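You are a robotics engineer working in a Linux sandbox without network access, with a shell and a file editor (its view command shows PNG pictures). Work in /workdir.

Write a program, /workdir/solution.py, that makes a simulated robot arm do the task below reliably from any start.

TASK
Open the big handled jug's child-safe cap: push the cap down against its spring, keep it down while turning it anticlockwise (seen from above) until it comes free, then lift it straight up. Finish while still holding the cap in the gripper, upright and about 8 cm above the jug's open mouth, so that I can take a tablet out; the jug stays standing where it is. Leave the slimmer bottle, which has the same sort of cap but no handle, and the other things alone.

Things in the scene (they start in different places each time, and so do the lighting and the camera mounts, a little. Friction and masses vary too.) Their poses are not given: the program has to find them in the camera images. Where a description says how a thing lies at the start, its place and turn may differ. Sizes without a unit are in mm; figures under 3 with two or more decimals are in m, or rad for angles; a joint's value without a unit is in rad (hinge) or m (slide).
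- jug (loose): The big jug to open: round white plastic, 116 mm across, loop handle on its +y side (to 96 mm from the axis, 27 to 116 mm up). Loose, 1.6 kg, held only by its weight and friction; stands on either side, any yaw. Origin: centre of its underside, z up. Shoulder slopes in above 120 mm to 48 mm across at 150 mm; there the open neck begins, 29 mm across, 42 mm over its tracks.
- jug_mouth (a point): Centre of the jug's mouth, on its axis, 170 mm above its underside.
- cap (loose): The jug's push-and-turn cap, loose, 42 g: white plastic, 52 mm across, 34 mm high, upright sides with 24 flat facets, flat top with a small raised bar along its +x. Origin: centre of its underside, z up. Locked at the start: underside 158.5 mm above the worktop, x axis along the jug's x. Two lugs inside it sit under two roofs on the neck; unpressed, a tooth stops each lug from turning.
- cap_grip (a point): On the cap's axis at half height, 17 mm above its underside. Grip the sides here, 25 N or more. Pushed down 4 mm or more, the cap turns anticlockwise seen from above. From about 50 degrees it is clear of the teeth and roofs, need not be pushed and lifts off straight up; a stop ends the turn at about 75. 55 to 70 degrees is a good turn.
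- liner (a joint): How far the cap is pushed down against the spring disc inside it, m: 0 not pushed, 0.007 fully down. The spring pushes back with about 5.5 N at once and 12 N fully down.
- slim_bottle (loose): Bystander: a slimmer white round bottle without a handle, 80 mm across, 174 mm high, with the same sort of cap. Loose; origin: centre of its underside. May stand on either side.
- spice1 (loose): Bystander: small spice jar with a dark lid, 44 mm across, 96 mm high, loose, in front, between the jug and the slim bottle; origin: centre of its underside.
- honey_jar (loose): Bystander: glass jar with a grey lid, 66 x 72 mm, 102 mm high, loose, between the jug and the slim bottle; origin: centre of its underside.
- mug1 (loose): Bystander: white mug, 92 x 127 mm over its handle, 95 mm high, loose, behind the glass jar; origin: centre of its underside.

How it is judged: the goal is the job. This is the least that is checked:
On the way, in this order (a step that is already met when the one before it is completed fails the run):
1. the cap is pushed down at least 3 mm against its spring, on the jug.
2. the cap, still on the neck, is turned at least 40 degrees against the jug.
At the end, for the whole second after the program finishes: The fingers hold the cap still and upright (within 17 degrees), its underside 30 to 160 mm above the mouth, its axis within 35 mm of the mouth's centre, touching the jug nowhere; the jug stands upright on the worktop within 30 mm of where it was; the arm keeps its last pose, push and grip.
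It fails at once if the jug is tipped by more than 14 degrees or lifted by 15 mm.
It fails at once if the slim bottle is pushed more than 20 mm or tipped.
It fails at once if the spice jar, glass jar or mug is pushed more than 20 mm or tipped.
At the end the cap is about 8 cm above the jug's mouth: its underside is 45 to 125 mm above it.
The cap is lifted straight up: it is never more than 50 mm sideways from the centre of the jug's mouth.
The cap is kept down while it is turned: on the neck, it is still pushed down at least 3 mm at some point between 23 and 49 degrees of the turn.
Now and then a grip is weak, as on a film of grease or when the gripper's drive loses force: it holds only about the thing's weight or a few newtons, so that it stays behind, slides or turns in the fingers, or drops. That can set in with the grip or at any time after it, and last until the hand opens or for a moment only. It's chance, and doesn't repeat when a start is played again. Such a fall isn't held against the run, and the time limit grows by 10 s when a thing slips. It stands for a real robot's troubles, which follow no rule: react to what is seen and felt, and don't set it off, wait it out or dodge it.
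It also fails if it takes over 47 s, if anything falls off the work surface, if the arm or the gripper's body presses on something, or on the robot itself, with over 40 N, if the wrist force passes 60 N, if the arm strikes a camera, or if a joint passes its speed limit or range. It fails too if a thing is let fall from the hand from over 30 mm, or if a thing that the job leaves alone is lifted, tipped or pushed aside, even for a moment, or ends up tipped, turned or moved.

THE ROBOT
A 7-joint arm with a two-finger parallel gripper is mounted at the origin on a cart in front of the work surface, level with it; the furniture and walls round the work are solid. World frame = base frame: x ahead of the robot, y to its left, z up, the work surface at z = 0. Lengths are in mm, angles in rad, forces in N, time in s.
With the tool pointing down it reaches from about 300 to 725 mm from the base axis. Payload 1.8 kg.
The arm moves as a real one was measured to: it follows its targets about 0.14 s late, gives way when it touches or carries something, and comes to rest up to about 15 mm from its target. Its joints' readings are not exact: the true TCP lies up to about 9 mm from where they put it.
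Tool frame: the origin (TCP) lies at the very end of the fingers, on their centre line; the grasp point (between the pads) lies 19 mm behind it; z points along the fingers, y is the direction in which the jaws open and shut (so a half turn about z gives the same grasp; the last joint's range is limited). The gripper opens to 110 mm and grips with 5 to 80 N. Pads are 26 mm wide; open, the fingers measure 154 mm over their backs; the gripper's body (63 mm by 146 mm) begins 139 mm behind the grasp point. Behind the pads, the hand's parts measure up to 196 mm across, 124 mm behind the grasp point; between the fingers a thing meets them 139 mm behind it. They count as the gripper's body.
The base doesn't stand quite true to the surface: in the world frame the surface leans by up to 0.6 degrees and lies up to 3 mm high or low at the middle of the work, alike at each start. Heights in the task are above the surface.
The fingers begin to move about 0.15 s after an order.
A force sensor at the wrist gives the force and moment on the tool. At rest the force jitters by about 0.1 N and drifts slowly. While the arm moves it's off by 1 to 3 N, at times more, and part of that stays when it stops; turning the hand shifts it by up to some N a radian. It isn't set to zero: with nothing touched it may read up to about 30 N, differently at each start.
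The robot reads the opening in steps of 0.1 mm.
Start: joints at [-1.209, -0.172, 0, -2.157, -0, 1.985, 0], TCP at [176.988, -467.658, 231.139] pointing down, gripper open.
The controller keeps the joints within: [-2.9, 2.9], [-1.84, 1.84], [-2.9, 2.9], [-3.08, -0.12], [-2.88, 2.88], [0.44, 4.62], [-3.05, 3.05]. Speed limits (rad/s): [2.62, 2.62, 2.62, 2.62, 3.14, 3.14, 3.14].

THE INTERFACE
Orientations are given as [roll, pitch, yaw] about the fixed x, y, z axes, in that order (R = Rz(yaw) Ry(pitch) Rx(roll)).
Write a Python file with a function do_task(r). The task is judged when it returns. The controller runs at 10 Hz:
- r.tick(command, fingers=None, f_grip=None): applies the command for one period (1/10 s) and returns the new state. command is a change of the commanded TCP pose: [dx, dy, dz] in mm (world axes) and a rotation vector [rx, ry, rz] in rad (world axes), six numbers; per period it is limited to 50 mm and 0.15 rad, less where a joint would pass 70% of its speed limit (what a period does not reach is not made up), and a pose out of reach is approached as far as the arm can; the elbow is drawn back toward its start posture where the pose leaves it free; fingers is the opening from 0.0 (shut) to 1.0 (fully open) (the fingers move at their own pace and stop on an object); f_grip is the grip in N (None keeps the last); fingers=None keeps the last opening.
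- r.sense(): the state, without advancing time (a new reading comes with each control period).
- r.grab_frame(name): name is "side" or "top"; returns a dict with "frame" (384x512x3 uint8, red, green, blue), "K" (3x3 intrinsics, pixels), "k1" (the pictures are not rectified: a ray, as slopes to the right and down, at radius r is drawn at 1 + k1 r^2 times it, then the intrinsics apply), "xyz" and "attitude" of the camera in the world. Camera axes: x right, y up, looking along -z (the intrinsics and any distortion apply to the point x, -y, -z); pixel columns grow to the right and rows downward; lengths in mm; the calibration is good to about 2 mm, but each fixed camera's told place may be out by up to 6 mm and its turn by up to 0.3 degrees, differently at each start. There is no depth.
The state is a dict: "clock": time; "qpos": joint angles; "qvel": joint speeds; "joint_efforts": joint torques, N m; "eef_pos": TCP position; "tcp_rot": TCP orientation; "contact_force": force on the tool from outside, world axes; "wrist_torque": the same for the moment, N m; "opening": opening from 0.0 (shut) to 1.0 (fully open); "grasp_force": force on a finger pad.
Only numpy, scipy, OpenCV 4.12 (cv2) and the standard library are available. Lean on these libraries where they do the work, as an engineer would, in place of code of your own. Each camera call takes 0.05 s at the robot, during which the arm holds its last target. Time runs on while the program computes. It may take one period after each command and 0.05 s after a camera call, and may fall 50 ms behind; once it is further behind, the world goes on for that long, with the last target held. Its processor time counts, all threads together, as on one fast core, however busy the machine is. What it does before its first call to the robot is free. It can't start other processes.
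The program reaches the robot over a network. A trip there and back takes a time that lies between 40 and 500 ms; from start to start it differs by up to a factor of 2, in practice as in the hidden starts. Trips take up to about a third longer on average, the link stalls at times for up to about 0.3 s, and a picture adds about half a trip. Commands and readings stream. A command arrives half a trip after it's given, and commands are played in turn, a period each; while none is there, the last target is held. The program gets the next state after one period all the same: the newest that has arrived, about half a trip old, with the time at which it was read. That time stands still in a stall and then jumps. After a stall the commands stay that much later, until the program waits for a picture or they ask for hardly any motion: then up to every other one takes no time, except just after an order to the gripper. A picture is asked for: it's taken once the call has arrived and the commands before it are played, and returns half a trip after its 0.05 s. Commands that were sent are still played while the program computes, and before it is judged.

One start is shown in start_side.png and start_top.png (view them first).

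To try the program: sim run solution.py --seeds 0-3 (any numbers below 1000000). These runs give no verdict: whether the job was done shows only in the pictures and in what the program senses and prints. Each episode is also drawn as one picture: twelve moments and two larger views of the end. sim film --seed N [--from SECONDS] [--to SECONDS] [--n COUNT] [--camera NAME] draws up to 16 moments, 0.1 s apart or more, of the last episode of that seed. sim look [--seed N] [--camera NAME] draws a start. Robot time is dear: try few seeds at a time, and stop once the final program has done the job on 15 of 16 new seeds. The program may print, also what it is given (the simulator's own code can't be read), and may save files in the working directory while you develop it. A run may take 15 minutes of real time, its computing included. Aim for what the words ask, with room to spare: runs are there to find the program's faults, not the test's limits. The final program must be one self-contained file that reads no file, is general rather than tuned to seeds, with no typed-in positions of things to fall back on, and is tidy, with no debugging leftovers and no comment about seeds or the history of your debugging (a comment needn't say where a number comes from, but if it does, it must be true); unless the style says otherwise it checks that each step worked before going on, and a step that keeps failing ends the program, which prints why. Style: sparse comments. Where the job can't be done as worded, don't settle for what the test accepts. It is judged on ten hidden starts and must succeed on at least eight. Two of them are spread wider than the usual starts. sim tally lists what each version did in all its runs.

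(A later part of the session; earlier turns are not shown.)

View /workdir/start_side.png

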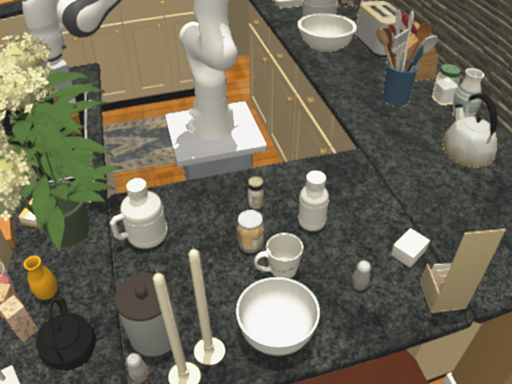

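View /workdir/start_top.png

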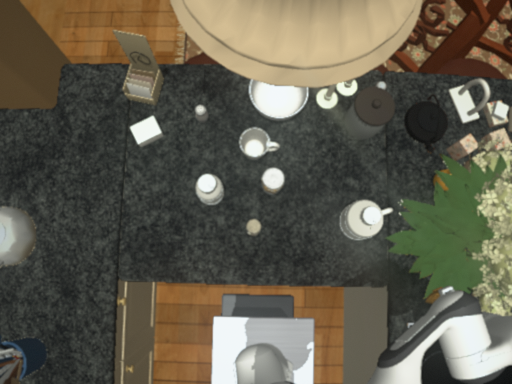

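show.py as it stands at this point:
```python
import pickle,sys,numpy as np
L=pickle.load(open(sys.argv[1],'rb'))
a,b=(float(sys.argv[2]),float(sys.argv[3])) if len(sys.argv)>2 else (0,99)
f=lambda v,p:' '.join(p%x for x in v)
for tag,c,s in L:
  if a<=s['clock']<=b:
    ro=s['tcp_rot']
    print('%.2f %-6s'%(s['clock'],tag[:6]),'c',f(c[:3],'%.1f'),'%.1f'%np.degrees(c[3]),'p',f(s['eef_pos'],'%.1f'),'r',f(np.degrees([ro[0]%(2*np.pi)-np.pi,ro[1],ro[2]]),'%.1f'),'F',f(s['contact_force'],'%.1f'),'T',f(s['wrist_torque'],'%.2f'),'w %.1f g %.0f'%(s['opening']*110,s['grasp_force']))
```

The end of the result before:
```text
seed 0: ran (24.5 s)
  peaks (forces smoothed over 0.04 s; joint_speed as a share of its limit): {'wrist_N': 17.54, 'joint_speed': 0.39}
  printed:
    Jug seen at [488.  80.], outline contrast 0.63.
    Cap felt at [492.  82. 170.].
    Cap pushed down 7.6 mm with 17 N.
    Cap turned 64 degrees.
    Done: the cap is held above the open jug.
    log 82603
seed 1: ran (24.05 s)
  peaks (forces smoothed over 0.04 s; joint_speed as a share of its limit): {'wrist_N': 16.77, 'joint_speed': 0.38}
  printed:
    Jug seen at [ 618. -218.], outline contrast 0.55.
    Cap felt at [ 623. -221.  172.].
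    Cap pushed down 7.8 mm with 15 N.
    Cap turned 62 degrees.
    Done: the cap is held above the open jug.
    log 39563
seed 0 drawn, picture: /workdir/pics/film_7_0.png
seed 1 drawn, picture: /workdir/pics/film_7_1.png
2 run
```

View /workdir/pics/film_7_1.png

```bash
cd /workdir; python3 show.py data/l39563.pkl 3.8 99; sim tally
```

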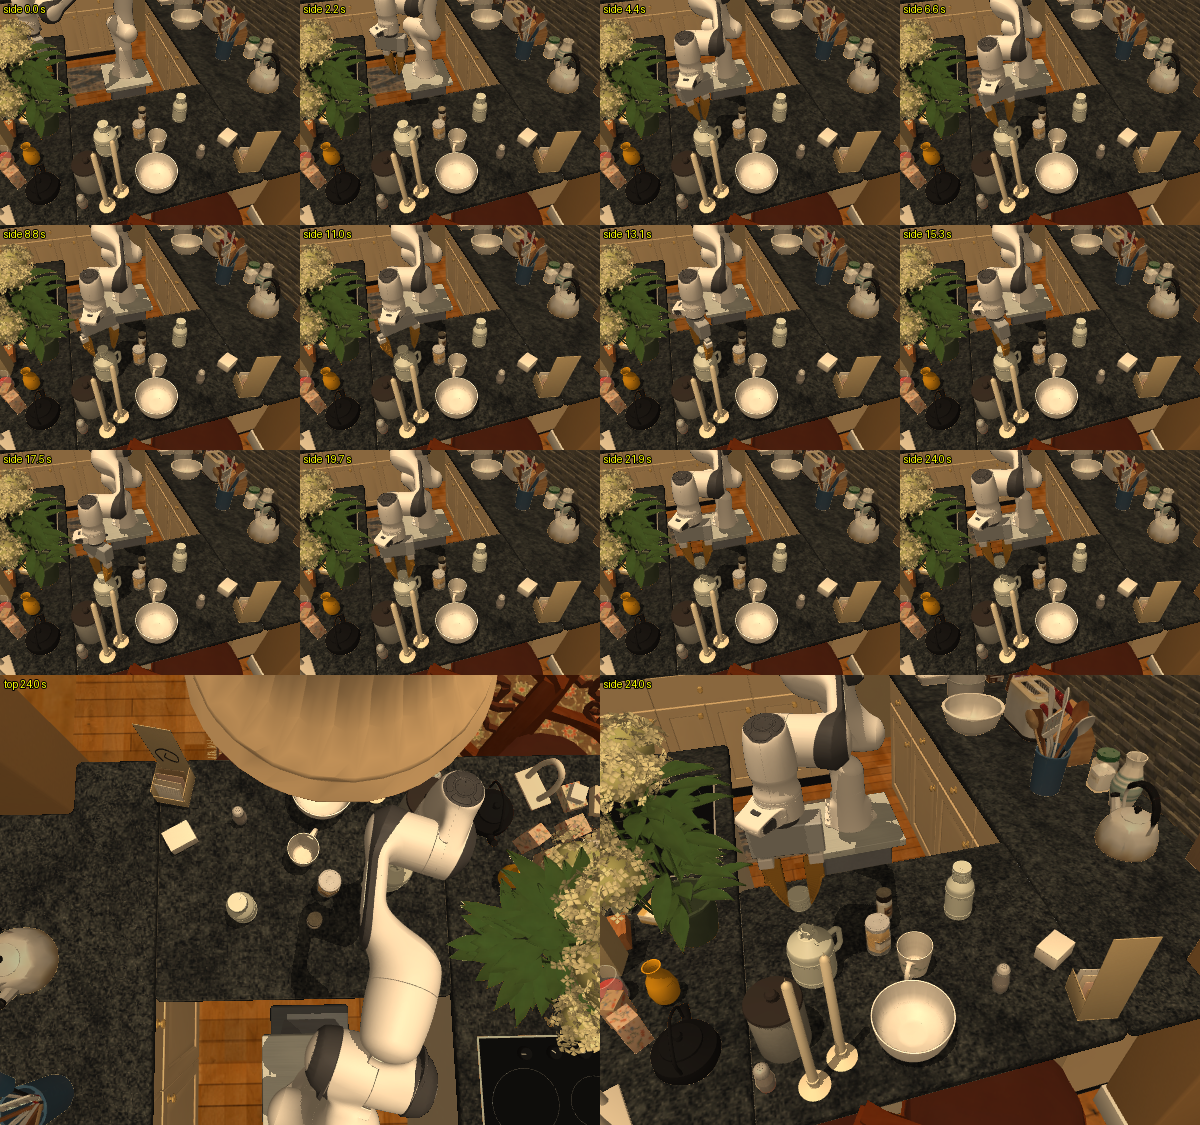

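```text
3.87 approa c 617.6 -221.1 223.7 18.9 p 617.1 -215.0 215.9 r 0.4 -0.6 17.6 F 0.6 -3.0 -2.5 T -0.01 0.10 -0.05 w 20.0 g 0
3.97 approa c 617.7 -222.0 224.8 19.1 p 616.9 -216.4 217.3 r 0.3 -0.5 17.8 F 0.7 -3.0 -2.9 T -0.02 0.11 -0.05 w 20.0 g 0
4.07 feel_t c 617.7 -222.0 224.8 19.1 p 616.7 -218.0 218.9 r 0.1 -0.4 18.0 F 1.1 -2.7 -1.8 T -0.01 0.12 -0.05 w 20.0 g 0
4.17 feel_t c 617.7 -222.0 224.8 19.1 p 616.6 -219.5 220.2 r 0.0 -0.4 18.2 F 0.7 -3.3 -1.9 T -0.03 0.11 -0.06 w 20.0 g 0
4.27 feel_t c 617.7 -222.0 224.8 19.1 p 616.5 -220.5 220.7 r -0.1 -0.3 18.3 F 1.1 -3.4 -1.8 T -0.02 0.11 -0.05 w 20.0 g 0
4.37 feel_t c 617.7 -222.0 224.8 19.1 p 616.4 -220.9 220.6 r -0.1 -0.3 18.3 F 0.9 -3.4 -1.6 T -0.01 0.11 -0.05 w 20.0 g 0
4.47 feel_t c 617.7 -222.0 224.8 19.1 p 616.3 -221.1 220.5 r -0.2 -0.2 18.3 F 0.8 -3.0 -2.2 T 0.01 0.10 -0.05 w 20.0 g 0
4.57 feel_t c 618.0 -221.3 222.8 19.1 p 616.2 -221.3 220.3 r -0.3 -0.1 18.4 F 1.0 -3.1 -2.1 T 0.01 0.10 -0.06 w 20.0 g 0
4.67 feel_t c 618.3 -220.6 220.8 19.1 p 616.1 -221.5 220.2 r -0.4 -0.1 18.4 F 0.8 -3.5 -2.0 T 0.00 0.10 -0.05 w 20.0 g 0
4.77 feel_t c 618.7 -219.8 218.8 19.1 p 616.1 -221.5 220.0 r -0.4 -0.0 18.4 F 0.9 -3.0 -2.0 T 0.00 0.10 -0.05 w 20.0 g 0
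4.87 feel_t c 619.0 -219.1 216.8 19.1 p 616.1 -221.1 219.2 r -0.4 0.1 18.4 F 1.1 -3.2 -1.8 T 0.01 0.10 -0.06 w 20.0 g 0
4.97 feel_t c 619.4 -218.4 214.8 19.1 p 616.1 -220.5 217.8 r -0.4 0.2 18.5 F 0.7 -3.9 -1.8 T 0.01 0.09 -0.06 w 20.0 g 0
5.07 feel_t c 619.7 -217.9 212.8 19.1 p 616.0 -219.8 216.0 r -0.4 0.4 18.6 F 0.5 -3.5 -1.7 T 0.01 0.08 -0.06 w 20.0 g 0
5.17 feel_t c 620.1 -217.6 210.8 19.1 p 615.8 -219.2 214.1 r -0.3 0.6 18.6 F 0.8 -3.4 -1.7 T 0.02 0.07 -0.05 w 20.0 g 0
5.27 feel_t c 620.6 -217.4 208.8 19.1 p 616.0 -218.9 212.2 r -0.3 0.7 18.7 F 0.9 -3.0 -2.2 T 0.02 0.07 -0.05 w 20.0 g 0
5.37 feel_t c 620.9 -217.3 206.8 19.1 p 616.6 -218.9 210.4 r -0.3 0.7 18.7 F 0.8 -3.4 -1.7 T 0.02 0.07 -0.05 w 20.0 g 0
5.47 feel_t c 621.2 -217.2 204.8 19.1 p 617.3 -219.1 208.7 r -0.3 0.8 18.7 F 0.6 -3.3 -1.8 T 0.01 0.07 -0.06 w 20.0 g 0
5.57 feel_t c 621.2 -217.1 202.8 19.1 p 618.0 -219.3 206.9 r -0.4 0.8 18.7 F 1.7 -2.9 -1.4 T 0.02 0.06 -0.04 w 20.0 g 0
5.67 feel_t c 621.1 -216.9 200.8 19.1 p 618.7 -219.4 205.1 r -0.4 0.8 18.7 F 0.8 -3.6 -1.9 T 0.02 0.07 -0.06 w 20.0 g 0
5.77 feel_t c 620.8 -216.6 198.8 19.1 p 619.3 -219.5 203.2 r -0.4 0.8 18.7 F 0.7 -3.1 -1.9 T 0.01 0.06 -0.05 w 20.0 g 0
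5.87 feel_t c 620.3 -216.4 196.8 19.1 p 619.5 -219.4 201.3 r -0.4 0.8 18.7 F 0.6 -3.1 1.6 T 0.07 0.30 -0.06 w 20.0 g 2
5.97 feel_t c 619.8 -216.2 196.0 19.1 p 619.6 -219.4 201.2 r -0.4 0.8 18.6 F -0.9 -2.8 3.0 T 0.14 0.55 -0.06 w 20.0 g 2
6.07 stradd c 619.8 -216.2 197.4 19.0 p 619.6 -219.4 201.1 r -0.4 0.8 18.6 F -0.7 -2.9 3.4 T 0.14 0.59 -0.06 w 20.0 g 3
6.17 stradd c 619.8 -216.2 199.8 18.8 p 619.6 -219.4 201.1 r -0.4 0.8 18.6 F -0.6 -3.1 3.2 T 0.13 0.56 -0.05 w 20.0 g 3
6.27 stradd c 619.8 -216.2 201.2 18.6 p 619.6 -219.4 201.1 r -0.4 0.8 18.5 F -0.7 -2.8 3.2 T 0.13 0.55 -0.05 w 20.0 g 3
6.37 stradd c 619.8 -216.2 201.2 18.6 p 619.6 -219.4 201.3 r -0.4 0.8 18.5 F -0.6 -3.0 1.9 T 0.13 0.49 -0.06 w 20.0 g 2
6.47 stradd c 619.8 -216.2 201.2 18.6 p 619.6 -219.4 201.2 r -0.4 0.7 18.4 F -0.5 -2.8 2.2 T 0.12 0.48 -0.05 w 20.0 g 2
6.57 stradd c 619.8 -216.2 201.2 18.6 p 620.1 -219.4 201.3 r -0.4 0.7 18.4 F 0.6 -2.6 0.5 T 0.14 0.10 -0.06 w 39.7 g 1
6.67 stradd c 619.8 -216.2 201.2 18.6 p 620.1 -218.9 201.1 r -0.4 0.7 18.4 F 0.6 -3.3 -1.4 T 0.04 0.09 -0.05 w 78.8 g 0
6.77 stradd c 619.4 -216.1 196.6 18.6 p 619.7 -218.9 200.6 r -0.4 0.7 18.4 F 0.8 -3.4 -1.7 T 0.02 0.07 -0.05 w 105.7 g 0
6.87 stradd c 618.5 -216.0 186.7 18.5 p 619.5 -219.0 199.8 r -0.4 0.7 18.3 F 1.3 -3.0 -1.6 T 0.01 0.07 -0.05 w 109.5 g 0
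6.97 stradd c 617.7 -215.8 176.7 18.4 p 619.5 -219.1 196.4 r -0.4 0.7 18.3 F 0.2 -2.9 -0.4 T 0.01 0.05 -0.05 w 109.9 g 0
7.07 stradd c 617.3 -215.7 172.2 18.4 p 619.0 -219.1 189.1 r -0.5 0.6 18.3 F 1.4 -3.8 -1.4 T 0.01 0.06 -0.06 w 110.0 g 0
7.17 stradd c 617.3 -215.7 172.2 18.4 p 617.7 -218.8 179.8 r -0.4 0.7 18.3 F 0.3 -2.2 -2.4 T 0.02 0.08 -0.05 w 110.0 g 0
7.27 stradd c 617.3 -215.7 172.2 18.4 p 616.3 -218.5 172.4 r -0.3 0.8 18.3 F 0.9 -4.0 -2.9 T 0.02 0.08 -0.05 w 110.0 g 0
7.37 stradd c 617.3 -215.7 172.2 18.4 p 615.6 -218.3 169.4 r -0.3 0.9 18.2 F 0.5 -3.5 -2.1 T 0.03 0.06 -0.05 w 110.0 g 0
7.47 stradd c 617.7 -215.8 172.9 18.4 p 615.7 -218.4 169.2 r -0.3 0.9 18.2 F 1.1 -3.6 -1.4 T 0.02 0.05 -0.06 w 110.0 g 0
7.57 stradd c 618.2 -215.8 173.6 18.5 p 615.9 -218.4 169.2 r -0.3 0.9 18.2 F 0.6 -3.3 -2.0 T 0.01 0.05 -0.06 w 110.0 g 0
7.67 stradd c 618.6 -215.8 174.3 18.5 p 615.9 -218.3 169.2 r -0.3 0.9 18.2 F 0.8 -3.6 -1.8 T 0.02 0.06 -0.06 w 110.0 g 0
7.77 stradd c 619.0 -215.9 175.1 18.5 p 616.0 -218.1 169.2 r -0.3 0.9 18.2 F 0.9 -3.4 -1.6 T 0.02 0.06 -0.05 w 110.0 g 0
7.87 stradd c 619.4 -216.0 175.8 18.6 p 616.0 -218.0 169.2 r -0.3 0.9 18.2 F 0.8 -3.3 -1.7 T 0.02 0.06 -0.05 w 110.0 g 0
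7.97 stradd c 619.7 -216.1 176.5 18.6 p 616.0 -217.9 169.2 r -0.3 0.9 18.2 F 1.1 -3.4 -1.8 T 0.02 0.06 -0.06 w 110.0 g 0
8.07 stradd c 620.1 -216.3 177.3 18.7 p 616.2 -217.9 169.3 r -0.3 0.9 18.2 F 0.7 -2.9 -1.9 T 0.02 0.06 -0.06 w 110.0 g 0
8.17 stradd c 620.4 -216.4 178.0 18.7 p 616.6 -218.0 169.8 r -0.4 0.8 18.2 F 1.0 -3.4 -1.9 T 0.02 0.06 -0.06 w 110.0 g 0
8.27 centre c 620.4 -216.4 178.0 18.7 p 617.2 -218.3 170.5 r -0.4 0.8 18.2 F 0.6 -3.3 -2.2 T 0.02 0.07 -0.06 w 110.0 g 0
8.37 centre c 620.4 -216.4 178.0 18.7 p 617.8 -218.5 171.3 r -0.5 0.7 18.2 F 0.5 -3.4 -1.5 T 0.03 0.06 -0.05 w 110.0 g 0
8.47 centre c 620.4 -216.4 178.0 18.7 p 618.1 -218.7 171.6 r -0.5 0.7 18.2 F 0.9 -3.4 -2.0 T 0.02 0.07 -0.05 w 110.0 g 0
8.57 centre c 620.3 -216.5 178.1 18.8 p 618.2 -218.7 171.6 r -0.5 0.7 18.2 F 0.6 -3.3 -2.0 T 0.04 0.07 -0.05 w 110.0 g 0
8.67 centre c 620.2 -216.5 178.3 18.8 p 618.2 -218.7 171.6 r -0.5 0.7 18.2 F 0.6 -3.1 -1.9 T 0.02 0.08 -0.05 w 110.0 g 0
8.77 centre c 620.0 -216.6 178.4 18.9 p 618.2 -218.7 171.6 r -0.5 0.7 18.2 F 0.9 -3.4 -1.8 T 0.03 0.07 -0.06 w 97.2 g 0
8.87 centre c 619.9 -216.6 178.5 18.9 p 618.1 -218.8 171.6 r -0.5 0.7 18.3 F 0.6 -3.3 -1.8 T 0.02 0.07 -0.05 w 91.0 g 0
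8.97 centre c 619.8 -216.6 178.7 18.9 p 618.1 -218.9 171.6 r -0.5 0.7 18.3 F 0.8 -3.4 -1.8 T 0.02 0.08 -0.05 w 87.6 g 0
9.07 centre c 619.7 -216.7 178.8 19.0 p 618.0 -219.0 171.6 r -0.5 0.7 18.4 F 0.6 -3.1 -2.0 T 0.03 0.08 -0.05 w 84.6 g 0
9.17 centre c 619.6 -216.7 179.0 19.0 p 618.0 -219.1 171.6 r -0.5 0.7 18.4 F 0.6 -3.5 -2.0 T 0.02 0.07 -0.06 w 81.6 g 0
9.27 centre c 619.5 -216.7 179.1 19.0 p 618.1 -219.2 171.7 r -0.5 0.7 18.4 F 0.9 -3.1 -1.9 T 0.03 0.07 -0.05 w 78.6 g 0
9.37 centre c 619.4 -216.7 179.2 19.0 p 618.1 -219.2 171.7 r -0.5 0.7 18.4 F 0.9 -3.4 -1.8 T 0.02 0.07 -0.05 w 75.6 g 0
9.47 centre c 619.4 -216.8 179.3 19.0 p 618.1 -219.3 171.8 r -0.5 0.6 18.4 F 0.8 -3.2 -1.9 T 0.02 0.07 -0.06 w 72.6 g 0
9.57 centre c 619.3 -216.8 179.4 19.0 p 618.2 -219.3 171.9 r -0.5 0.6 18.4 F 0.9 -3.4 -1.9 T 0.03 0.08 -0.05 w 69.6 g 0
9.67 centre c 619.2 -216.8 179.5 18.9 p 618.2 -219.4 171.9 r -0.5 0.6 18.4 F 0.9 -3.2 -2.0 T 0.03 0.07 -0.05 w 66.6 g 0
9.77 centre c 619.1 -216.9 179.6 18.9 p 618.2 -219.5 171.9 r -0.5 0.6 18.4 F 1.0 -3.3 -1.7 T 0.03 0.07 -0.05 w 63.6 g 0
9.87 centre c 619.0 -216.9 179.6 18.9 p 618.2 -219.5 171.9 r -0.5 0.6 18.4 F 0.8 -3.4 -1.9 T 0.02 0.08 -0.06 w 60.6 g 0
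9.97 centre c 618.9 -216.9 179.7 18.9 p 618.2 -219.7 172.0 r -0.5 0.6 18.4 F 0.9 -3.7 -2.1 T -0.15 -0.01 -0.05 w 57.6 g 0
10.07 centre c 619.0 -217.2 179.7 18.9 p 618.5 -220.9 172.7 r -0.6 0.6 18.3 F 1.6 -3.8 -1.8 T -0.18 -0.03 -0.05 w 54.6 g 0
10.17 centre c 619.0 -217.6 179.6 18.9 p 618.6 -222.1 173.2 r -0.7 0.5 18.3 F 1.9 -4.2 -2.1 T -0.27 -0.27 -0.05 w 51.6 g 1
10.27 centre c 619.3 -218.3 179.4 19.0 p 618.6 -222.2 173.3 r -0.7 0.5 18.3 F 1.9 -4.2 -3.5 T -0.30 -0.17 -0.06 w 50.7 g 5
10.37 centre c 619.5 -219.0 179.1 19.0 p 618.6 -222.2 173.3 r -0.7 0.5 18.3 F 1.6 -4.8 -2.1 T -0.50 -0.09 -0.05 w 50.9 g 3
10.47 centre c 619.9 -220.0 178.8 19.0 p 618.5 -222.7 173.4 r -0.7 0.5 18.4 F 1.1 -3.7 -2.0 T -0.09 0.03 -0.06 w 51.4 g 1
10.57 stradd c 619.9 -220.0 178.8 19.0 p 618.5 -222.8 173.4 r -0.7 0.5 18.4 F 1.2 -3.3 -2.2 T -0.03 0.04 -0.05 w 51.4 g 1
10.67 stradd c 619.9 -220.0 178.8 19.0 p 618.4 -222.9 173.4 r -0.7 0.5 18.4 F 1.0 -3.2 -1.7 T -0.01 0.04 -0.05 w 51.4 g 1
10.77 stradd c 619.9 -220.0 178.8 19.0 p 618.5 -222.8 173.4 r -0.7 0.5 18.4 F 1.1 -3.3 -2.0 T 0.02 0.07 -0.05 w 71.1 g 0
10.87 stradd c 619.9 -220.0 178.8 19.0 p 618.5 -222.7 173.4 r -0.6 0.5 18.4 F 0.8 -3.1 -2.1 T 0.03 0.08 -0.05 w 103.0 g 0
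10.97 stradd c 619.9 -220.0 178.8 18.3 p 618.5 -222.6 173.3 r -0.6 0.5 18.4 F 1.1 -3.2 -1.8 T 0.02 0.07 -0.06 w 109.1 g 0
11.07 stradd c 619.9 -220.0 178.6 16.2 p 618.6 -222.5 173.3 r -0.6 0.5 18.4 F 1.0 -3.1 -1.9 T 0.03 0.08 -0.04 w 109.9 g 0
11.17 stradd c 619.9 -220.0 178.4 12.9 p 618.6 -222.5 173.3 r -0.5 0.4 18.1 F 1.1 -3.3 -2.0 T 0.03 0.08 -0.05 w 109.9 g 0
11.27 stradd c 619.9 -220.0 178.1 8.6 p 618.4 -223.0 173.3 r -0.5 0.3 16.5 F 1.2 -3.3 -2.0 T -0.00 0.09 -0.05 w 110.0 g 0
11.37 stradd c 619.9 -220.0 177.7 3.5 p 618.2 -223.4 173.3 r -0.5 0.3 13.5 F 1.4 -3.0 -1.3 T 0.00 0.08 -0.05 w 110.0 g 0
11.47 stradd c 620.0 -220.0 177.2 -2.4 p 618.2 -223.3 173.3 r -0.5 0.3 9.4 F 1.6 -3.6 -2.7 T 0.02 0.07 -0.05 w 110.0 g 0
11.57 stradd c 620.0 -220.0 176.8 -8.8 p 618.3 -223.1 173.3 r -0.5 0.2 4.4 F 0.6 -3.8 -2.3 T 0.03 0.07 -0.05 w 110.0 g 0
11.67 stradd c 620.0 -219.9 176.3 -15.7 p 618.4 -222.8 173.3 r -0.6 0.2 -1.3 F 0.0 -4.5 -2.3 T 0.04 0.06 -0.06 w 110.0 g 0
11.77 stradd c 620.0 -219.9 175.8 -22.7 p 618.5 -222.6 173.4 r -0.6 0.1 -7.6 F 1.2 -3.6 -1.2 T 0.05 0.06 -0.06 w 110.0 g 0
11.87 stradd c 620.1 -219.9 175.2 -29.9 p 618.6 -222.5 173.4 r -0.6 0.1 -14.3 F 0.1 -3.4 -1.1 T 0.05 0.05 -0.04 w 110.0 g 0
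11.97 stradd c 620.1 -219.9 174.7 -37.0 p 618.6 -222.5 173.6 r -0.6 -0.0 -21.2 F 1.9 -5.1 -1.9 T 0.05 0.04 -0.05 w 110.0 g 0
12.07 stradd c 620.1 -219.9 174.2 -43.8 p 618.7 -222.5 173.7 r -0.6 -0.1 -28.2 F 1.5 -3.3 -2.7 T 0.05 0.03 -0.04 w 110.0 g 0
12.17 stradd c 620.1 -219.9 173.7 -50.2 p 618.7 -222.4 173.8 r -0.6 -0.2 -35.2 F 0.9 -3.1 -2.6 T 0.06 0.03 -0.04 w 110.0 g 0
12.27 stradd c 620.2 -219.9 173.3 -56.1 p 618.7 -222.4 173.7 r -0.6 -0.3 -42.0 F 1.0 -3.2 -2.6 T 0.06 0.01 -0.03 w 110.0 g 0
12.37 stradd c 620.2 -219.9 172.9 -61.3 p 618.7 -222.3 173.4 r -0.5 -0.3 -48.3 F 0.7 -4.6 -2.2 T 0.07 0.00 -0.02 w 110.0 g 0
12.47 stradd c 620.2 -219.9 172.6 -65.6 p 618.6 -222.3 172.9 r -0.5 -0.3 -54.2 F 0.5 -3.8 -1.3 T 0.06 -0.01 -0.02 w 110.0 g 0
12.57 stradd c 620.2 -219.9 172.4 -68.8 p 618.5 -222.3 172.5 r -0.5 -0.3 -59.3 F 1.1 -4.1 -1.2 T 0.06 -0.02 -0.01 w 110.0 g 0
12.67 stradd c 620.2 -219.9 172.2 -70.9 p 618.4 -222.3 172.1 r -0.5 -0.4 -63.5 F 1.1 -4.4 -0.9 T 0.05 -0.02 -0.00 w 110.0 g 0
12.77 stradd c 620.2 -219.9 172.2 -71.6 p 618.3 -222.3 171.9 r -0.5 -0.4 -66.8 F 0.1 -5.0 -1.1 T 0.05 -0.03 -0.00 w 110.0 g 0
12.87 stradd c 620.2 -219.9 172.2 -71.6 p 618.3 -222.3 171.8 r -0.5 -0.4 -68.8 F 1.1 -4.4 -2.1 T 0.05 -0.03 0.01 w 110.0 g 0
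12.97 stradd c 620.2 -219.9 172.2 -71.6 p 618.3 -222.3 171.7 r -0.5 -0.4 -69.9 F 0.8 -4.1 -1.6 T 0.05 -0.03 0.00 w 110.0 g 0
13.07 stradd c 620.2 -219.9 172.2 -71.6 p 618.3 -222.3 171.7 r -0.5 -0.4 -70.3 F 0.8 -4.4 -1.7 T 0.05 -0.03 0.01 w 110.0 g 0
13.17 centre c 620.2 -219.9 172.2 -71.6 p 618.3 -222.3 171.7 r -0.5 -0.4 -70.4 F 0.7 -4.0 -1.6 T 0.04 -0.04 0.01 w 110.0 g 0
13.27 centre c 620.2 -219.9 172.2 -71.6 p 618.3 -222.3 171.7 r -0.5 -0.4 -70.5 F 0.8 -4.1 -1.9 T 0.05 -0.04 0.01 w 110.0 g 0
13.37 centre c 620.2 -219.9 172.2 -71.6 p 618.3 -222.3 171.7 r -0.5 -0.4 -70.6 F 0.9 -4.3 -1.6 T 0.04 -0.04 0.01 w 110.0 g 0
13.47 centre c 620.3 -220.0 172.3 -71.9 p 618.4 -221.9 171.7 r -0.5 -0.4 -70.6 F 0.8 -4.6 -1.6 T 0.04 -0.03 0.01 w 110.0 g 0
13.57 centre c 620.3 -220.2 172.4 -72.1 p 618.6 -221.3 171.7 r -0.5 -0.4 -70.7 F 0.8 -4.5 -1.6 T 0.05 -0.04 0.01 w 110.0 g 0
13.67 centre c 620.4 -220.5 172.5 -72.4 p 618.9 -220.6 171.7 r -0.5 -0.4 -70.9 F 1.2 -4.3 -1.9 T 0.05 -0.03 0.01 w 97.3 g 0
13.77 centre c 620.6 -220.9 172.6 -72.6 p 619.0 -220.1 171.7 r -0.5 -0.4 -71.1 F 1.0 -4.3 -2.0 T 0.06 -0.04 0.01 w 91.0 g 0
13.87 centre c 620.8 -221.5 172.8 -72.7 p 619.1 -219.8 171.6 r -0.4 -0.3 -71.3 F 1.1 -4.1 -2.1 T 0.06 -0.04 0.00 w 87.6 g 0
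13.97 centre c 621.0 -222.1 172.9 -72.8 p 619.1 -219.8 171.6 r -0.4 -0.3 -71.5 F 0.5 -4.2 -2.2 T 0.05 -0.04 0.01 w 84.6 g 0
14.07 centre c 621.2 -222.7 173.0 -72.8 p 619.0 -220.1 171.5 r -0.4 -0.3 -71.6 F 0.6 -4.5 -1.7 T 0.04 -0.03 0.01 w 81.6 g 0
14.17 centre c 621.4 -223.2 173.2 -72.8 p 618.8 -220.5 171.5 r -0.4 -0.2 -71.7 F 1.0 -4.4 -1.4 T 0.04 -0.04 0.02 w 78.6 g 0
14.27 centre c 621.6 -223.7 173.4 -72.8 p 618.7 -220.8 171.4 r -0.3 -0.2 -71.8 F 0.8 -4.4 -1.8 T 0.04 -0.03 0.01 w 75.6 g 0
14.37 centre c 621.7 -224.1 173.6 -72.7 p 618.6 -221.1 171.3 r -0.3 -0.1 -71.8 F 0.6 -4.3 -1.9 T 0.04 -0.04 0.01 w 72.6 g 0
14.47 centre c 621.8 -224.4 173.8 -72.7 p 618.6 -221.2 171.3 r -0.3 -0.1 -71.9 F 0.5 -4.0 -2.1 T 0.03 -0.04 0.00 w 69.6 g 0
14.57 centre c 621.9 -224.8 174.0 -72.6 p 618.5 -221.2 171.2 r -0.2 -0.0 -71.9 F 0.3 -4.3 -1.9 T 0.03 -0.03 0.00 w 66.6 g 0
14.67 centre c 622.1 -225.1 174.2 -72.6 p 618.6 -221.1 171.2 r -0.2 0.0 -71.9 F 1.0 -4.4 -1.9 T -0.00 -0.11 0.01 w 63.6 g 0
14.77 centre c 622.2 -225.5 174.5 -72.5 p 619.1 -221.2 171.4 r -0.1 0.0 -71.9 F 1.9 -4.5 -2.2 T -0.09 -0.36 -0.01 w 60.6 g 0
14.87 centre c 622.7 -225.6 174.7 -72.4 p 620.1 -221.1 171.9 r 0.0 -0.0 -71.9 F 2.1 -4.4 -2.8 T 0.02 -0.56 0.00 w 57.6 g 1
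14.97 centre c 623.7 -225.5 174.8 -72.4 p 621.5 -220.5 171.7 r 0.2 -0.0 -71.8 F 2.3 -4.5 -2.7 T -0.03 -0.62 -0.02 w 54.6 g 1
15.07 centre c 624.8 -225.4 174.9 -72.3 p 623.0 -220.1 171.7 r 0.3 -0.1 -71.7 F 2.2 -4.2 -2.4 T 0.02 -0.46 -0.00 w 51.6 g 1
15.17 centre c 625.6 -225.4 175.0 -72.3 p 623.3 -220.3 171.6 r 0.3 -0.1 -71.7 F 0.6 -4.3 -1.9 T 0.09 -0.04 0.00 w 51.2 g 3
15.27 grip   c 625.6 -225.4 175.0 -72.3 p 623.3 -220.5 171.7 r 0.3 -0.0 -71.8 F 0.3 -4.0 -1.9 T 0.09 0.03 0.01 w 51.0 g 3
15.37 grip   c 625.6 -225.4 175.0 -72.3 p 623.3 -220.4 171.7 r 0.3 0.0 -71.8 F 0.6 -4.6 -2.0 T 0.05 0.04 0.00 w 51.0 g 3
15.47 grip   c 625.6 -225.4 175.0 -72.3 p 623.4 -220.5 171.7 r 0.4 0.0 -71.8 F 0.7 -4.6 -2.2 T 0.03 0.01 0.01 w 47.6 g 55
15.57 push_d c 625.5 -225.4 172.0 -72.3 p 623.5 -220.4 171.7 r 0.4 0.1 -71.8 F 0.4 -4.5 -2.2 T 0.02 0.03 0.00 w 47.6 g 55
15.67 push_d c 625.4 -225.4 169.0 -72.3 p 623.5 -220.4 171.6 r 0.4 0.1 -71.8 F 0.3 -4.5 -0.9 T 0.02 0.06 0.01 w 47.6 g 55
15.77 push_d c 625.2 -225.5 166.0 -72.3 p 623.5 -220.4 171.5 r 0.4 0.1 -71.8 F 0.4 -4.3 0.4 T 0.02 0.13 0.01 w 47.6 g 55
15.87 push_d c 625.0 -225.5 163.0 -72.3 p 623.5 -220.4 171.5 r 0.4 0.1 -71.8 F 0.1 -4.6 1.7 T 0.03 0.20 0.00 w 47.6 g 55
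15.97 push_d c 624.6 -225.5 160.0 -72.3 p 623.5 -220.4 171.4 r 0.4 0.2 -71.8 F -0.2 -4.2 3.1 T 0.04 0.27 0.01 w 47.6 g 55
16.07 push_d c 624.2 -225.5 157.0 -72.3 p 623.4 -220.4 171.1 r 0.4 0.2 -71.8 F -0.2 -4.5 3.3 T 0.02 0.19 0.01 w 47.6 g 55
16.17 push_d c 623.8 -225.6 154.0 -72.3 p 623.5 -220.4 170.3 r 0.4 0.2 -71.8 F -0.3 -3.7 4.5 T 0.08 0.32 0.01 w 47.6 g 55
16.27 push_d c 623.3 -225.5 151.0 -72.3 p 623.5 -220.4 169.0 r 0.4 0.3 -71.8 F -0.6 -3.4 5.2 T 0.16 0.48 0.01 w 47.6 g 55
16.37 push_d c 622.5 -225.3 148.0 -72.3 p 623.6 -220.4 167.8 r 0.4 0.3 -71.8 F -1.1 -3.8 6.3 T 0.21 0.62 0.01 w 47.6 g 55
16.47 push_d c 621.5 -225.1 145.2 -72.3 p 623.6 -220.4 166.8 r 0.4 0.4 -71.8 F -1.1 -3.6 7.0 T 0.25 0.69 0.01 w 47.6 g 55
16.57 push_d c 620.5 -224.8 142.6 -72.3 p 623.6 -220.4 165.6 r 0.4 0.3 -71.8 F -1.6 -3.5 8.2 T 0.28 0.74 0.01 w 47.6 g 55
16.67 push_d c 619.3 -224.4 140.5 -72.3 p 623.6 -220.4 164.1 r 0.5 0.3 -71.8 F -1.4 -3.6 9.6 T 0.31 0.80 0.00 w 47.6 g 55
16.77 push_d c 618.0 -224.0 138.9 -72.3 p 623.7 -220.4 163.9 r 0.5 0.3 -71.8 F -3.1 -2.9 13.4 T 0.51 1.34 0.01 w 47.6 g 55
16.87 turn_c c 616.0 -223.3 138.6 -68.9 p 623.7 -220.4 163.8 r 0.5 0.3 -71.8 F -2.7 -2.9 14.4 T 0.52 1.30 0.01 w 47.6 g 55
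16.97 turn_c c 614.1 -222.6 138.6 -65.4 p 623.6 -220.4 163.8 r 0.5 0.2 -71.3 F -2.5 -3.5 15.2 T 0.41 1.15 -0.03 w 47.6 g 55
17.07 turn_c c 612.3 -222.1 138.9 -62.0 p 623.9 -220.6 163.8 r 0.5 -0.1 -69.3 F -2.3 -3.3 13.9 T 0.30 0.95 -0.03 w 47.6 g 55
17.17 turn_c c 610.8 -221.7 138.8 -58.6 p 624.2 -220.7 163.9 r 0.7 -0.3 -66.4 F -0.5 -3.0 13.8 T 0.26 0.69 -0.04 w 47.6 g 55
17.27 turn_c c 609.8 -221.4 138.7 -55.1 p 624.4 -220.8 163.9 r 0.9 -0.4 -63.1 F -0.4 -4.4 13.1 T 0.23 0.50 -0.04 w 47.6 g 55
17.37 turn_c c 608.9 -221.1 138.2 -51.7 p 624.5 -221.0 164.0 r 1.0 -0.6 -59.8 F 0.1 -4.4 12.6 T 0.19 0.37 -0.03 w 47.6 g 55
17.47 turn_c c 608.3 -220.9 137.7 -48.2 p 624.5 -221.0 164.0 r 1.1 -0.8 -56.4 F 0.8 -3.7 13.7 T 0.14 0.30 -0.02 w 47.6 g 55
17.57 turn_c c 607.8 -220.7 137.4 -44.8 p 624.4 -221.1 164.0 r 1.1 -1.0 -53.0 F 0.2 -3.5 13.8 T 0.11 0.26 -0.04 w 47.6 g 55
17.67 turn_c c 607.4 -220.6 137.3 -41.4 p 624.4 -221.1 164.0 r 1.1 -1.1 -49.5 F 0.4 -4.0 14.1 T 0.08 0.21 -0.04 w 47.6 g 55
17.77 turn_c c 607.0 -220.6 137.2 -37.9 p 624.3 -221.1 164.0 r 1.0 -1.3 -46.1 F 0.1 -3.8 14.1 T 0.07 0.19 -0.05 w 47.6 g 55
17.87 turn_c c 606.7 -220.5 137.2 -34.5 p 624.1 -221.2 164.0 r 1.0 -1.4 -42.6 F 1.8 -3.6 14.5 T 0.05 0.17 -0.05 w 47.6 g 55
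17.97 turn_c c 606.4 -220.5 137.2 -31.1 p 624.0 -221.2 163.9 r 0.9 -1.5 -39.2 F 1.5 -3.4 13.9 T 0.05 0.15 -0.05 w 47.6 g 55
18.07 turn_c c 606.1 -220.5 137.1 -27.6 p 623.8 -221.2 163.9 r 0.8 -1.5 -35.8 F 1.6 -3.0 14.5 T 0.04 0.13 -0.05 w 47.6 g 55
18.17 turn_c c 605.8 -220.5 137.2 -24.2 p 623.6 -221.3 163.9 r 0.7 -1.6 -32.3 F 0.6 -3.6 14.2 T 0.02 0.13 -0.05 w 47.6 g 55
18.27 turn_c c 605.6 -220.5 137.2 -20.7 p 623.4 -221.3 163.9 r 0.6 -1.7 -28.9 F 1.5 -3.4 14.2 T 0.02 0.12 -0.06 w 47.6 g 55
18.37 turn_c c 605.3 -220.6 137.2 -17.3 p 623.2 -221.4 163.9 r 0.5 -1.7 -25.4 F 1.6 -3.9 13.7 T 0.01 0.12 -0.06 w 47.6 g 55
18.47 turn_c c 605.1 -220.6 137.0 -13.9 p 623.0 -221.4 163.9 r 0.4 -1.7 -22.0 F 1.1 -3.6 14.5 T -0.00 0.12 -0.07 w 47.6 g 55
18.57 turn_c c 604.9 -220.7 137.0 -10.4 p 622.8 -221.5 163.9 r 0.3 -1.8 -18.6 F 0.2 -3.9 14.6 T 0.00 0.13 -0.06 w 47.6 g 55
18.67 turn_c c 604.6 -220.7 137.1 -7.7 p 622.7 -221.6 163.9 r 0.2 -1.8 -15.1 F 1.4 -3.9 14.0 T -0.01 0.11 -0.06 w 47.6 g 55
18.77 turn_c c 604.4 -220.8 137.0 -5.9 p 622.5 -221.6 163.9 r 0.1 -1.8 -11.9 F 0.9 -2.9 14.2 T -0.02 0.10 -0.06 w 47.6 g 55
18.87 turn_c c 604.2 -220.9 137.0 -4.9 p 622.3 -221.7 163.9 r 0.0 -1.8 -9.4 F 1.1 -3.5 14.7 T -0.02 0.09 -0.07 w 47.6 g 55
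18.97 lift_o c 604.0 -221.0 141.0 -4.9 p 622.2 -221.8 163.9 r -0.0 -1.9 -7.5 F 1.1 -3.3 13.6 T -0.01 0.06 -0.07 w 47.6 g 55
19.07 lift_o c 603.8 -221.1 145.0 -4.9 p 622.2 -221.8 164.0 r -0.1 -1.9 -6.5 F 1.2 -3.9 11.7 T -0.11 0.02 -0.07 w 47.6 g 55
19.17 lift_o c 603.8 -221.3 149.0 -4.9 p 622.2 -221.8 164.1 r -0.1 -1.9 -6.1 F 1.2 -4.1 10.1 T -0.11 0.01 -0.07 w 47.6 g 55
19.27 lift_o c 603.7 -221.5 153.0 -4.9 p 622.3 -221.8 164.3 r -0.1 -1.9 -5.9 F 1.2 -3.9 9.0 T -0.06 0.12 -0.07 w 47.6 g 55
19.37 lift_o c 603.4 -221.6 157.0 -4.9 p 622.2 -221.8 165.2 r -0.1 -1.9 -5.8 F 1.7 -4.3 8.1 T -0.14 -0.04 -0.06 w 47.6 g 55
19.47 lift_o c 603.4 -221.9 161.0 -4.9 p 622.1 -221.8 167.0 r -0.1 -2.0 -5.7 F 2.0 -4.4 6.9 T -0.22 -0.27 -0.05 w 47.6 g 55
19.57 lift_o c 603.8 -222.3 165.0 -4.9 p 622.0 -221.8 168.8 r -0.2 -2.1 -5.7 F 3.0 -4.2 5.2 T -0.19 -0.51 -0.05 w 47.6 g 55
19.67 lift_o c 604.5 -222.6 169.0 -4.9 p 621.9 -221.8 170.0 r -0.2 -2.1 -5.6 F 3.0 -4.1 4.0 T -0.16 -0.73 -0.04 w 47.6 g 55
19.77 lift_o c 605.5 -222.9 173.0 -4.9 p 621.8 -221.8 171.0 r -0.2 -2.1 -5.6 F 4.1 -4.3 2.6 T -0.14 -0.90 -0.05 w 47.6 g 55
19.87 lift_o c 606.8 -223.2 177.0 -4.9 p 621.5 -221.7 171.8 r -0.2 -2.1 -5.6 F 5.3 -4.1 -1.3 T -0.14 -1.28 -0.07 w 47.6 g 55
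19.97 lift_o c 608.6 -223.5 179.6 -4.9 p 621.3 -221.7 172.0 r -0.2 -2.0 -5.6 F 5.5 -3.8 -2.8 T -0.11 -1.33 -0.08 w 47.6 g 55
20.07 lift_o c 610.5 -223.7 181.6 -4.9 p 620.6 -221.5 172.7 r -0.1 -1.9 -5.6 F 4.6 -3.9 -3.3 T 0.02 -1.31 -0.06 w 47.6 g 55
20.17 lift_o c 612.4 -223.7 183.5 -4.9 p 620.2 -221.4 174.5 r -0.1 -1.7 -5.6 F 5.2 -3.1 -3.5 T 0.12 -1.32 -0.05 w 47.6 g 55
20.27 lift_o c 614.3 -223.6 185.4 -4.9 p 620.7 -221.6 177.2 r -0.1 -1.7 -5.6 F 5.9 -2.7 -3.7 T 0.14 -1.32 -0.04 w 47.6 g 55
20.37 lift_o c 616.2 -223.5 187.1 -4.9 p 621.0 -221.3 180.1 r -0.1 -1.6 -5.5 F 2.7 -3.9 -1.5 T 0.03 -0.23 -0.05 w 47.6 g 55
20.47 lift_o c 616.5 -223.5 189.6 -4.9 p 617.3 -221.4 181.9 r 0.0 -1.0 -5.6 F 1.4 -4.1 -3.0 T -0.04 0.13 -0.05 w 47.6 g 55
20.57 lift_o c 616.2 -223.6 191.6 -4.9 p 614.6 -221.5 183.5 r 0.1 -0.5 -5.7 F 0.9 -4.1 -2.5 T 0.02 0.12 -0.05 w 47.6 g 55
20.67 lift_o c 616.0 -223.7 193.8 -4.9 p 614.0 -221.6 185.2 r 0.1 -0.3 -5.7 F 0.8 -3.7 -2.4 T 0.02 0.08 -0.05 w 47.6 g 55
20.77 lift_o c 617.5 -223.6 200.8 -4.9 p 614.2 -221.6 187.0 r 0.1 -0.3 -5.7 F 1.0 -3.8 -2.4 T 0.01 0.08 -0.06 w 47.6 g 55
20.87 lift_o c 619.1 -223.6 207.8 -4.9 p 614.3 -221.5 189.5 r 0.1 -0.2 -5.6 F 0.6 -4.4 -3.1 T 0.03 0.09 -0.05 w 47.6 g 55
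20.97 lift_o c 620.6 -223.6 214.8 -4.9 p 614.8 -221.4 194.5 r 0.1 -0.1 -5.6 F 0.8 -3.8 -3.1 T 0.03 0.08 -0.04 w 47.6 g 55
21.07 lift_o c 621.9 -223.6 221.8 -4.9 p 616.0 -221.4 201.5 r 0.1 -0.1 -5.6 F 0.7 -3.9 -2.3 T 0.01 0.08 -0.04 w 47.6 g 55
21.17 lift_o c 623.0 -223.6 228.8 -4.9 p 617.3 -221.5 209.4 r 0.0 -0.2 -5.5 F 0.7 -3.5 -3.2 T 0.02 0.06 -0.05 w 47.6 g 55
21.27 lift_o c 623.7 -223.6 235.8 -5.0 p 618.5 -221.6 217.2 r -0.0 -0.2 -5.5 F 1.3 -3.1 -3.1 T 0.02 0.07 -0.04 w 47.6 g 55
21.37 lift_o c 624.1 -223.6 242.8 -5.0 p 619.4 -221.7 224.7 r -0.0 -0.2 -5.5 F 1.2 -4.1 -2.4 T 0.02 0.07 -0.05 w 47.6 g 55
21.47 lift_o c 624.4 -223.5 249.8 -5.0 p 619.9 -221.8 231.8 r -0.1 -0.2 -5.5 F 1.1 -4.0 -2.4 T 0.02 0.07 -0.05 w 47.6 g 55
21.57 lift_o c 624.4 -223.4 256.8 -5.1 p 620.3 -221.9 238.8 r -0.1 -0.2 -5.5 F 0.5 -4.4 -2.3 T 0.03 0.07 -0.05 w 47.6 g 55
21.67 lift_o c 624.4 -223.3 262.9 -5.1 p 620.5 -222.1 245.6 r -0.1 -0.2 -5.5 F 1.1 -3.5 -2.0 T 0.02 0.06 -0.05 w 47.6 g 55
21.77 lift_o c 624.4 -223.1 267.3 -5.2 p 620.6 -222.2 252.3 r -0.1 -0.1 -5.5 F 1.0 -3.9 -2.1 T 0.02 0.06 -0.05 w 47.6 g 55
21.87 lift_o c 624.3 -222.9 270.1 -5.2 p 620.8 -222.3 258.4 r -0.2 -0.2 -5.5 F 0.7 -4.4 -1.5 T 0.02 0.08 -0.05 w 47.6 g 55
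21.97 lift_o c 624.2 -222.7 271.3 -5.3 p 620.9 -222.4 263.2 r -0.2 -0.2 -5.5 F 0.7 -3.8 -2.5 T 0.03 0.08 -0.05 w 47.6 g 55
22.07 lift_o c 624.2 -222.7 271.3 -5.3 p 621.1 -222.4 266.3 r -0.2 -0.2 -5.5 F 1.8 -3.6 -2.1 T 0.03 0.07 -0.04 w 47.6 g 55
22.17 lift_o c 624.2 -222.7 271.3 -5.3 p 621.2 -222.4 267.6 r -0.2 -0.2 -5.5 F 1.3 -3.4 -2.2 T 0.03 0.08 -0.05 w 47.6 g 55
22.27 lift_o c 624.2 -222.7 271.3 -5.3 p 621.2 -222.4 267.7 r -0.3 -0.2 -5.5 F 1.4 -3.6 -2.4 T 0.04 0.07 -0.05 w 47.6 g 55
22.37 lift_o c 624.2 -222.7 271.3 -5.3 p 621.1 -222.5 267.3 r -0.3 -0.2 -5.5 F 0.8 -3.5 -2.4 T 0.04 0.07 -0.05 w 47.6 g 55
22.47 lift_o c 624.2 -222.7 271.3 -5.3 p 621.0 -222.5 266.8 r -0.3 -0.1 -5.5 F 0.9 -3.6 -2.2 T 0.03 0.07 -0.05 w 47.6 g 55
22.57 lift_o c 624.2 -222.7 271.3 -5.3 p 621.0 -222.6 266.5 r -0.3 -0.1 -5.5 F 1.0 -3.4 -2.4 T 0.03 0.07 -0.05 w 47.6 g 55
version 1, grab.py: 4 runs, on seeds 0-3; peak wrist force 0 N, highest fall 0 mm, largest shift of a thing to be left alone 0 mm
version 2, exp1.py: 1 runs, on seeds 3; peak wrist force 19 N, highest fall 0 mm, largest shift of a thing to be left alone 0 mm
version 3, dev.py: 2 runs, on seeds 0-1; peak wrist force 18 N, highest fall 0 mm, largest shift of a thing to be left alone 0 mm
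The program as it stands hasn't run.
```

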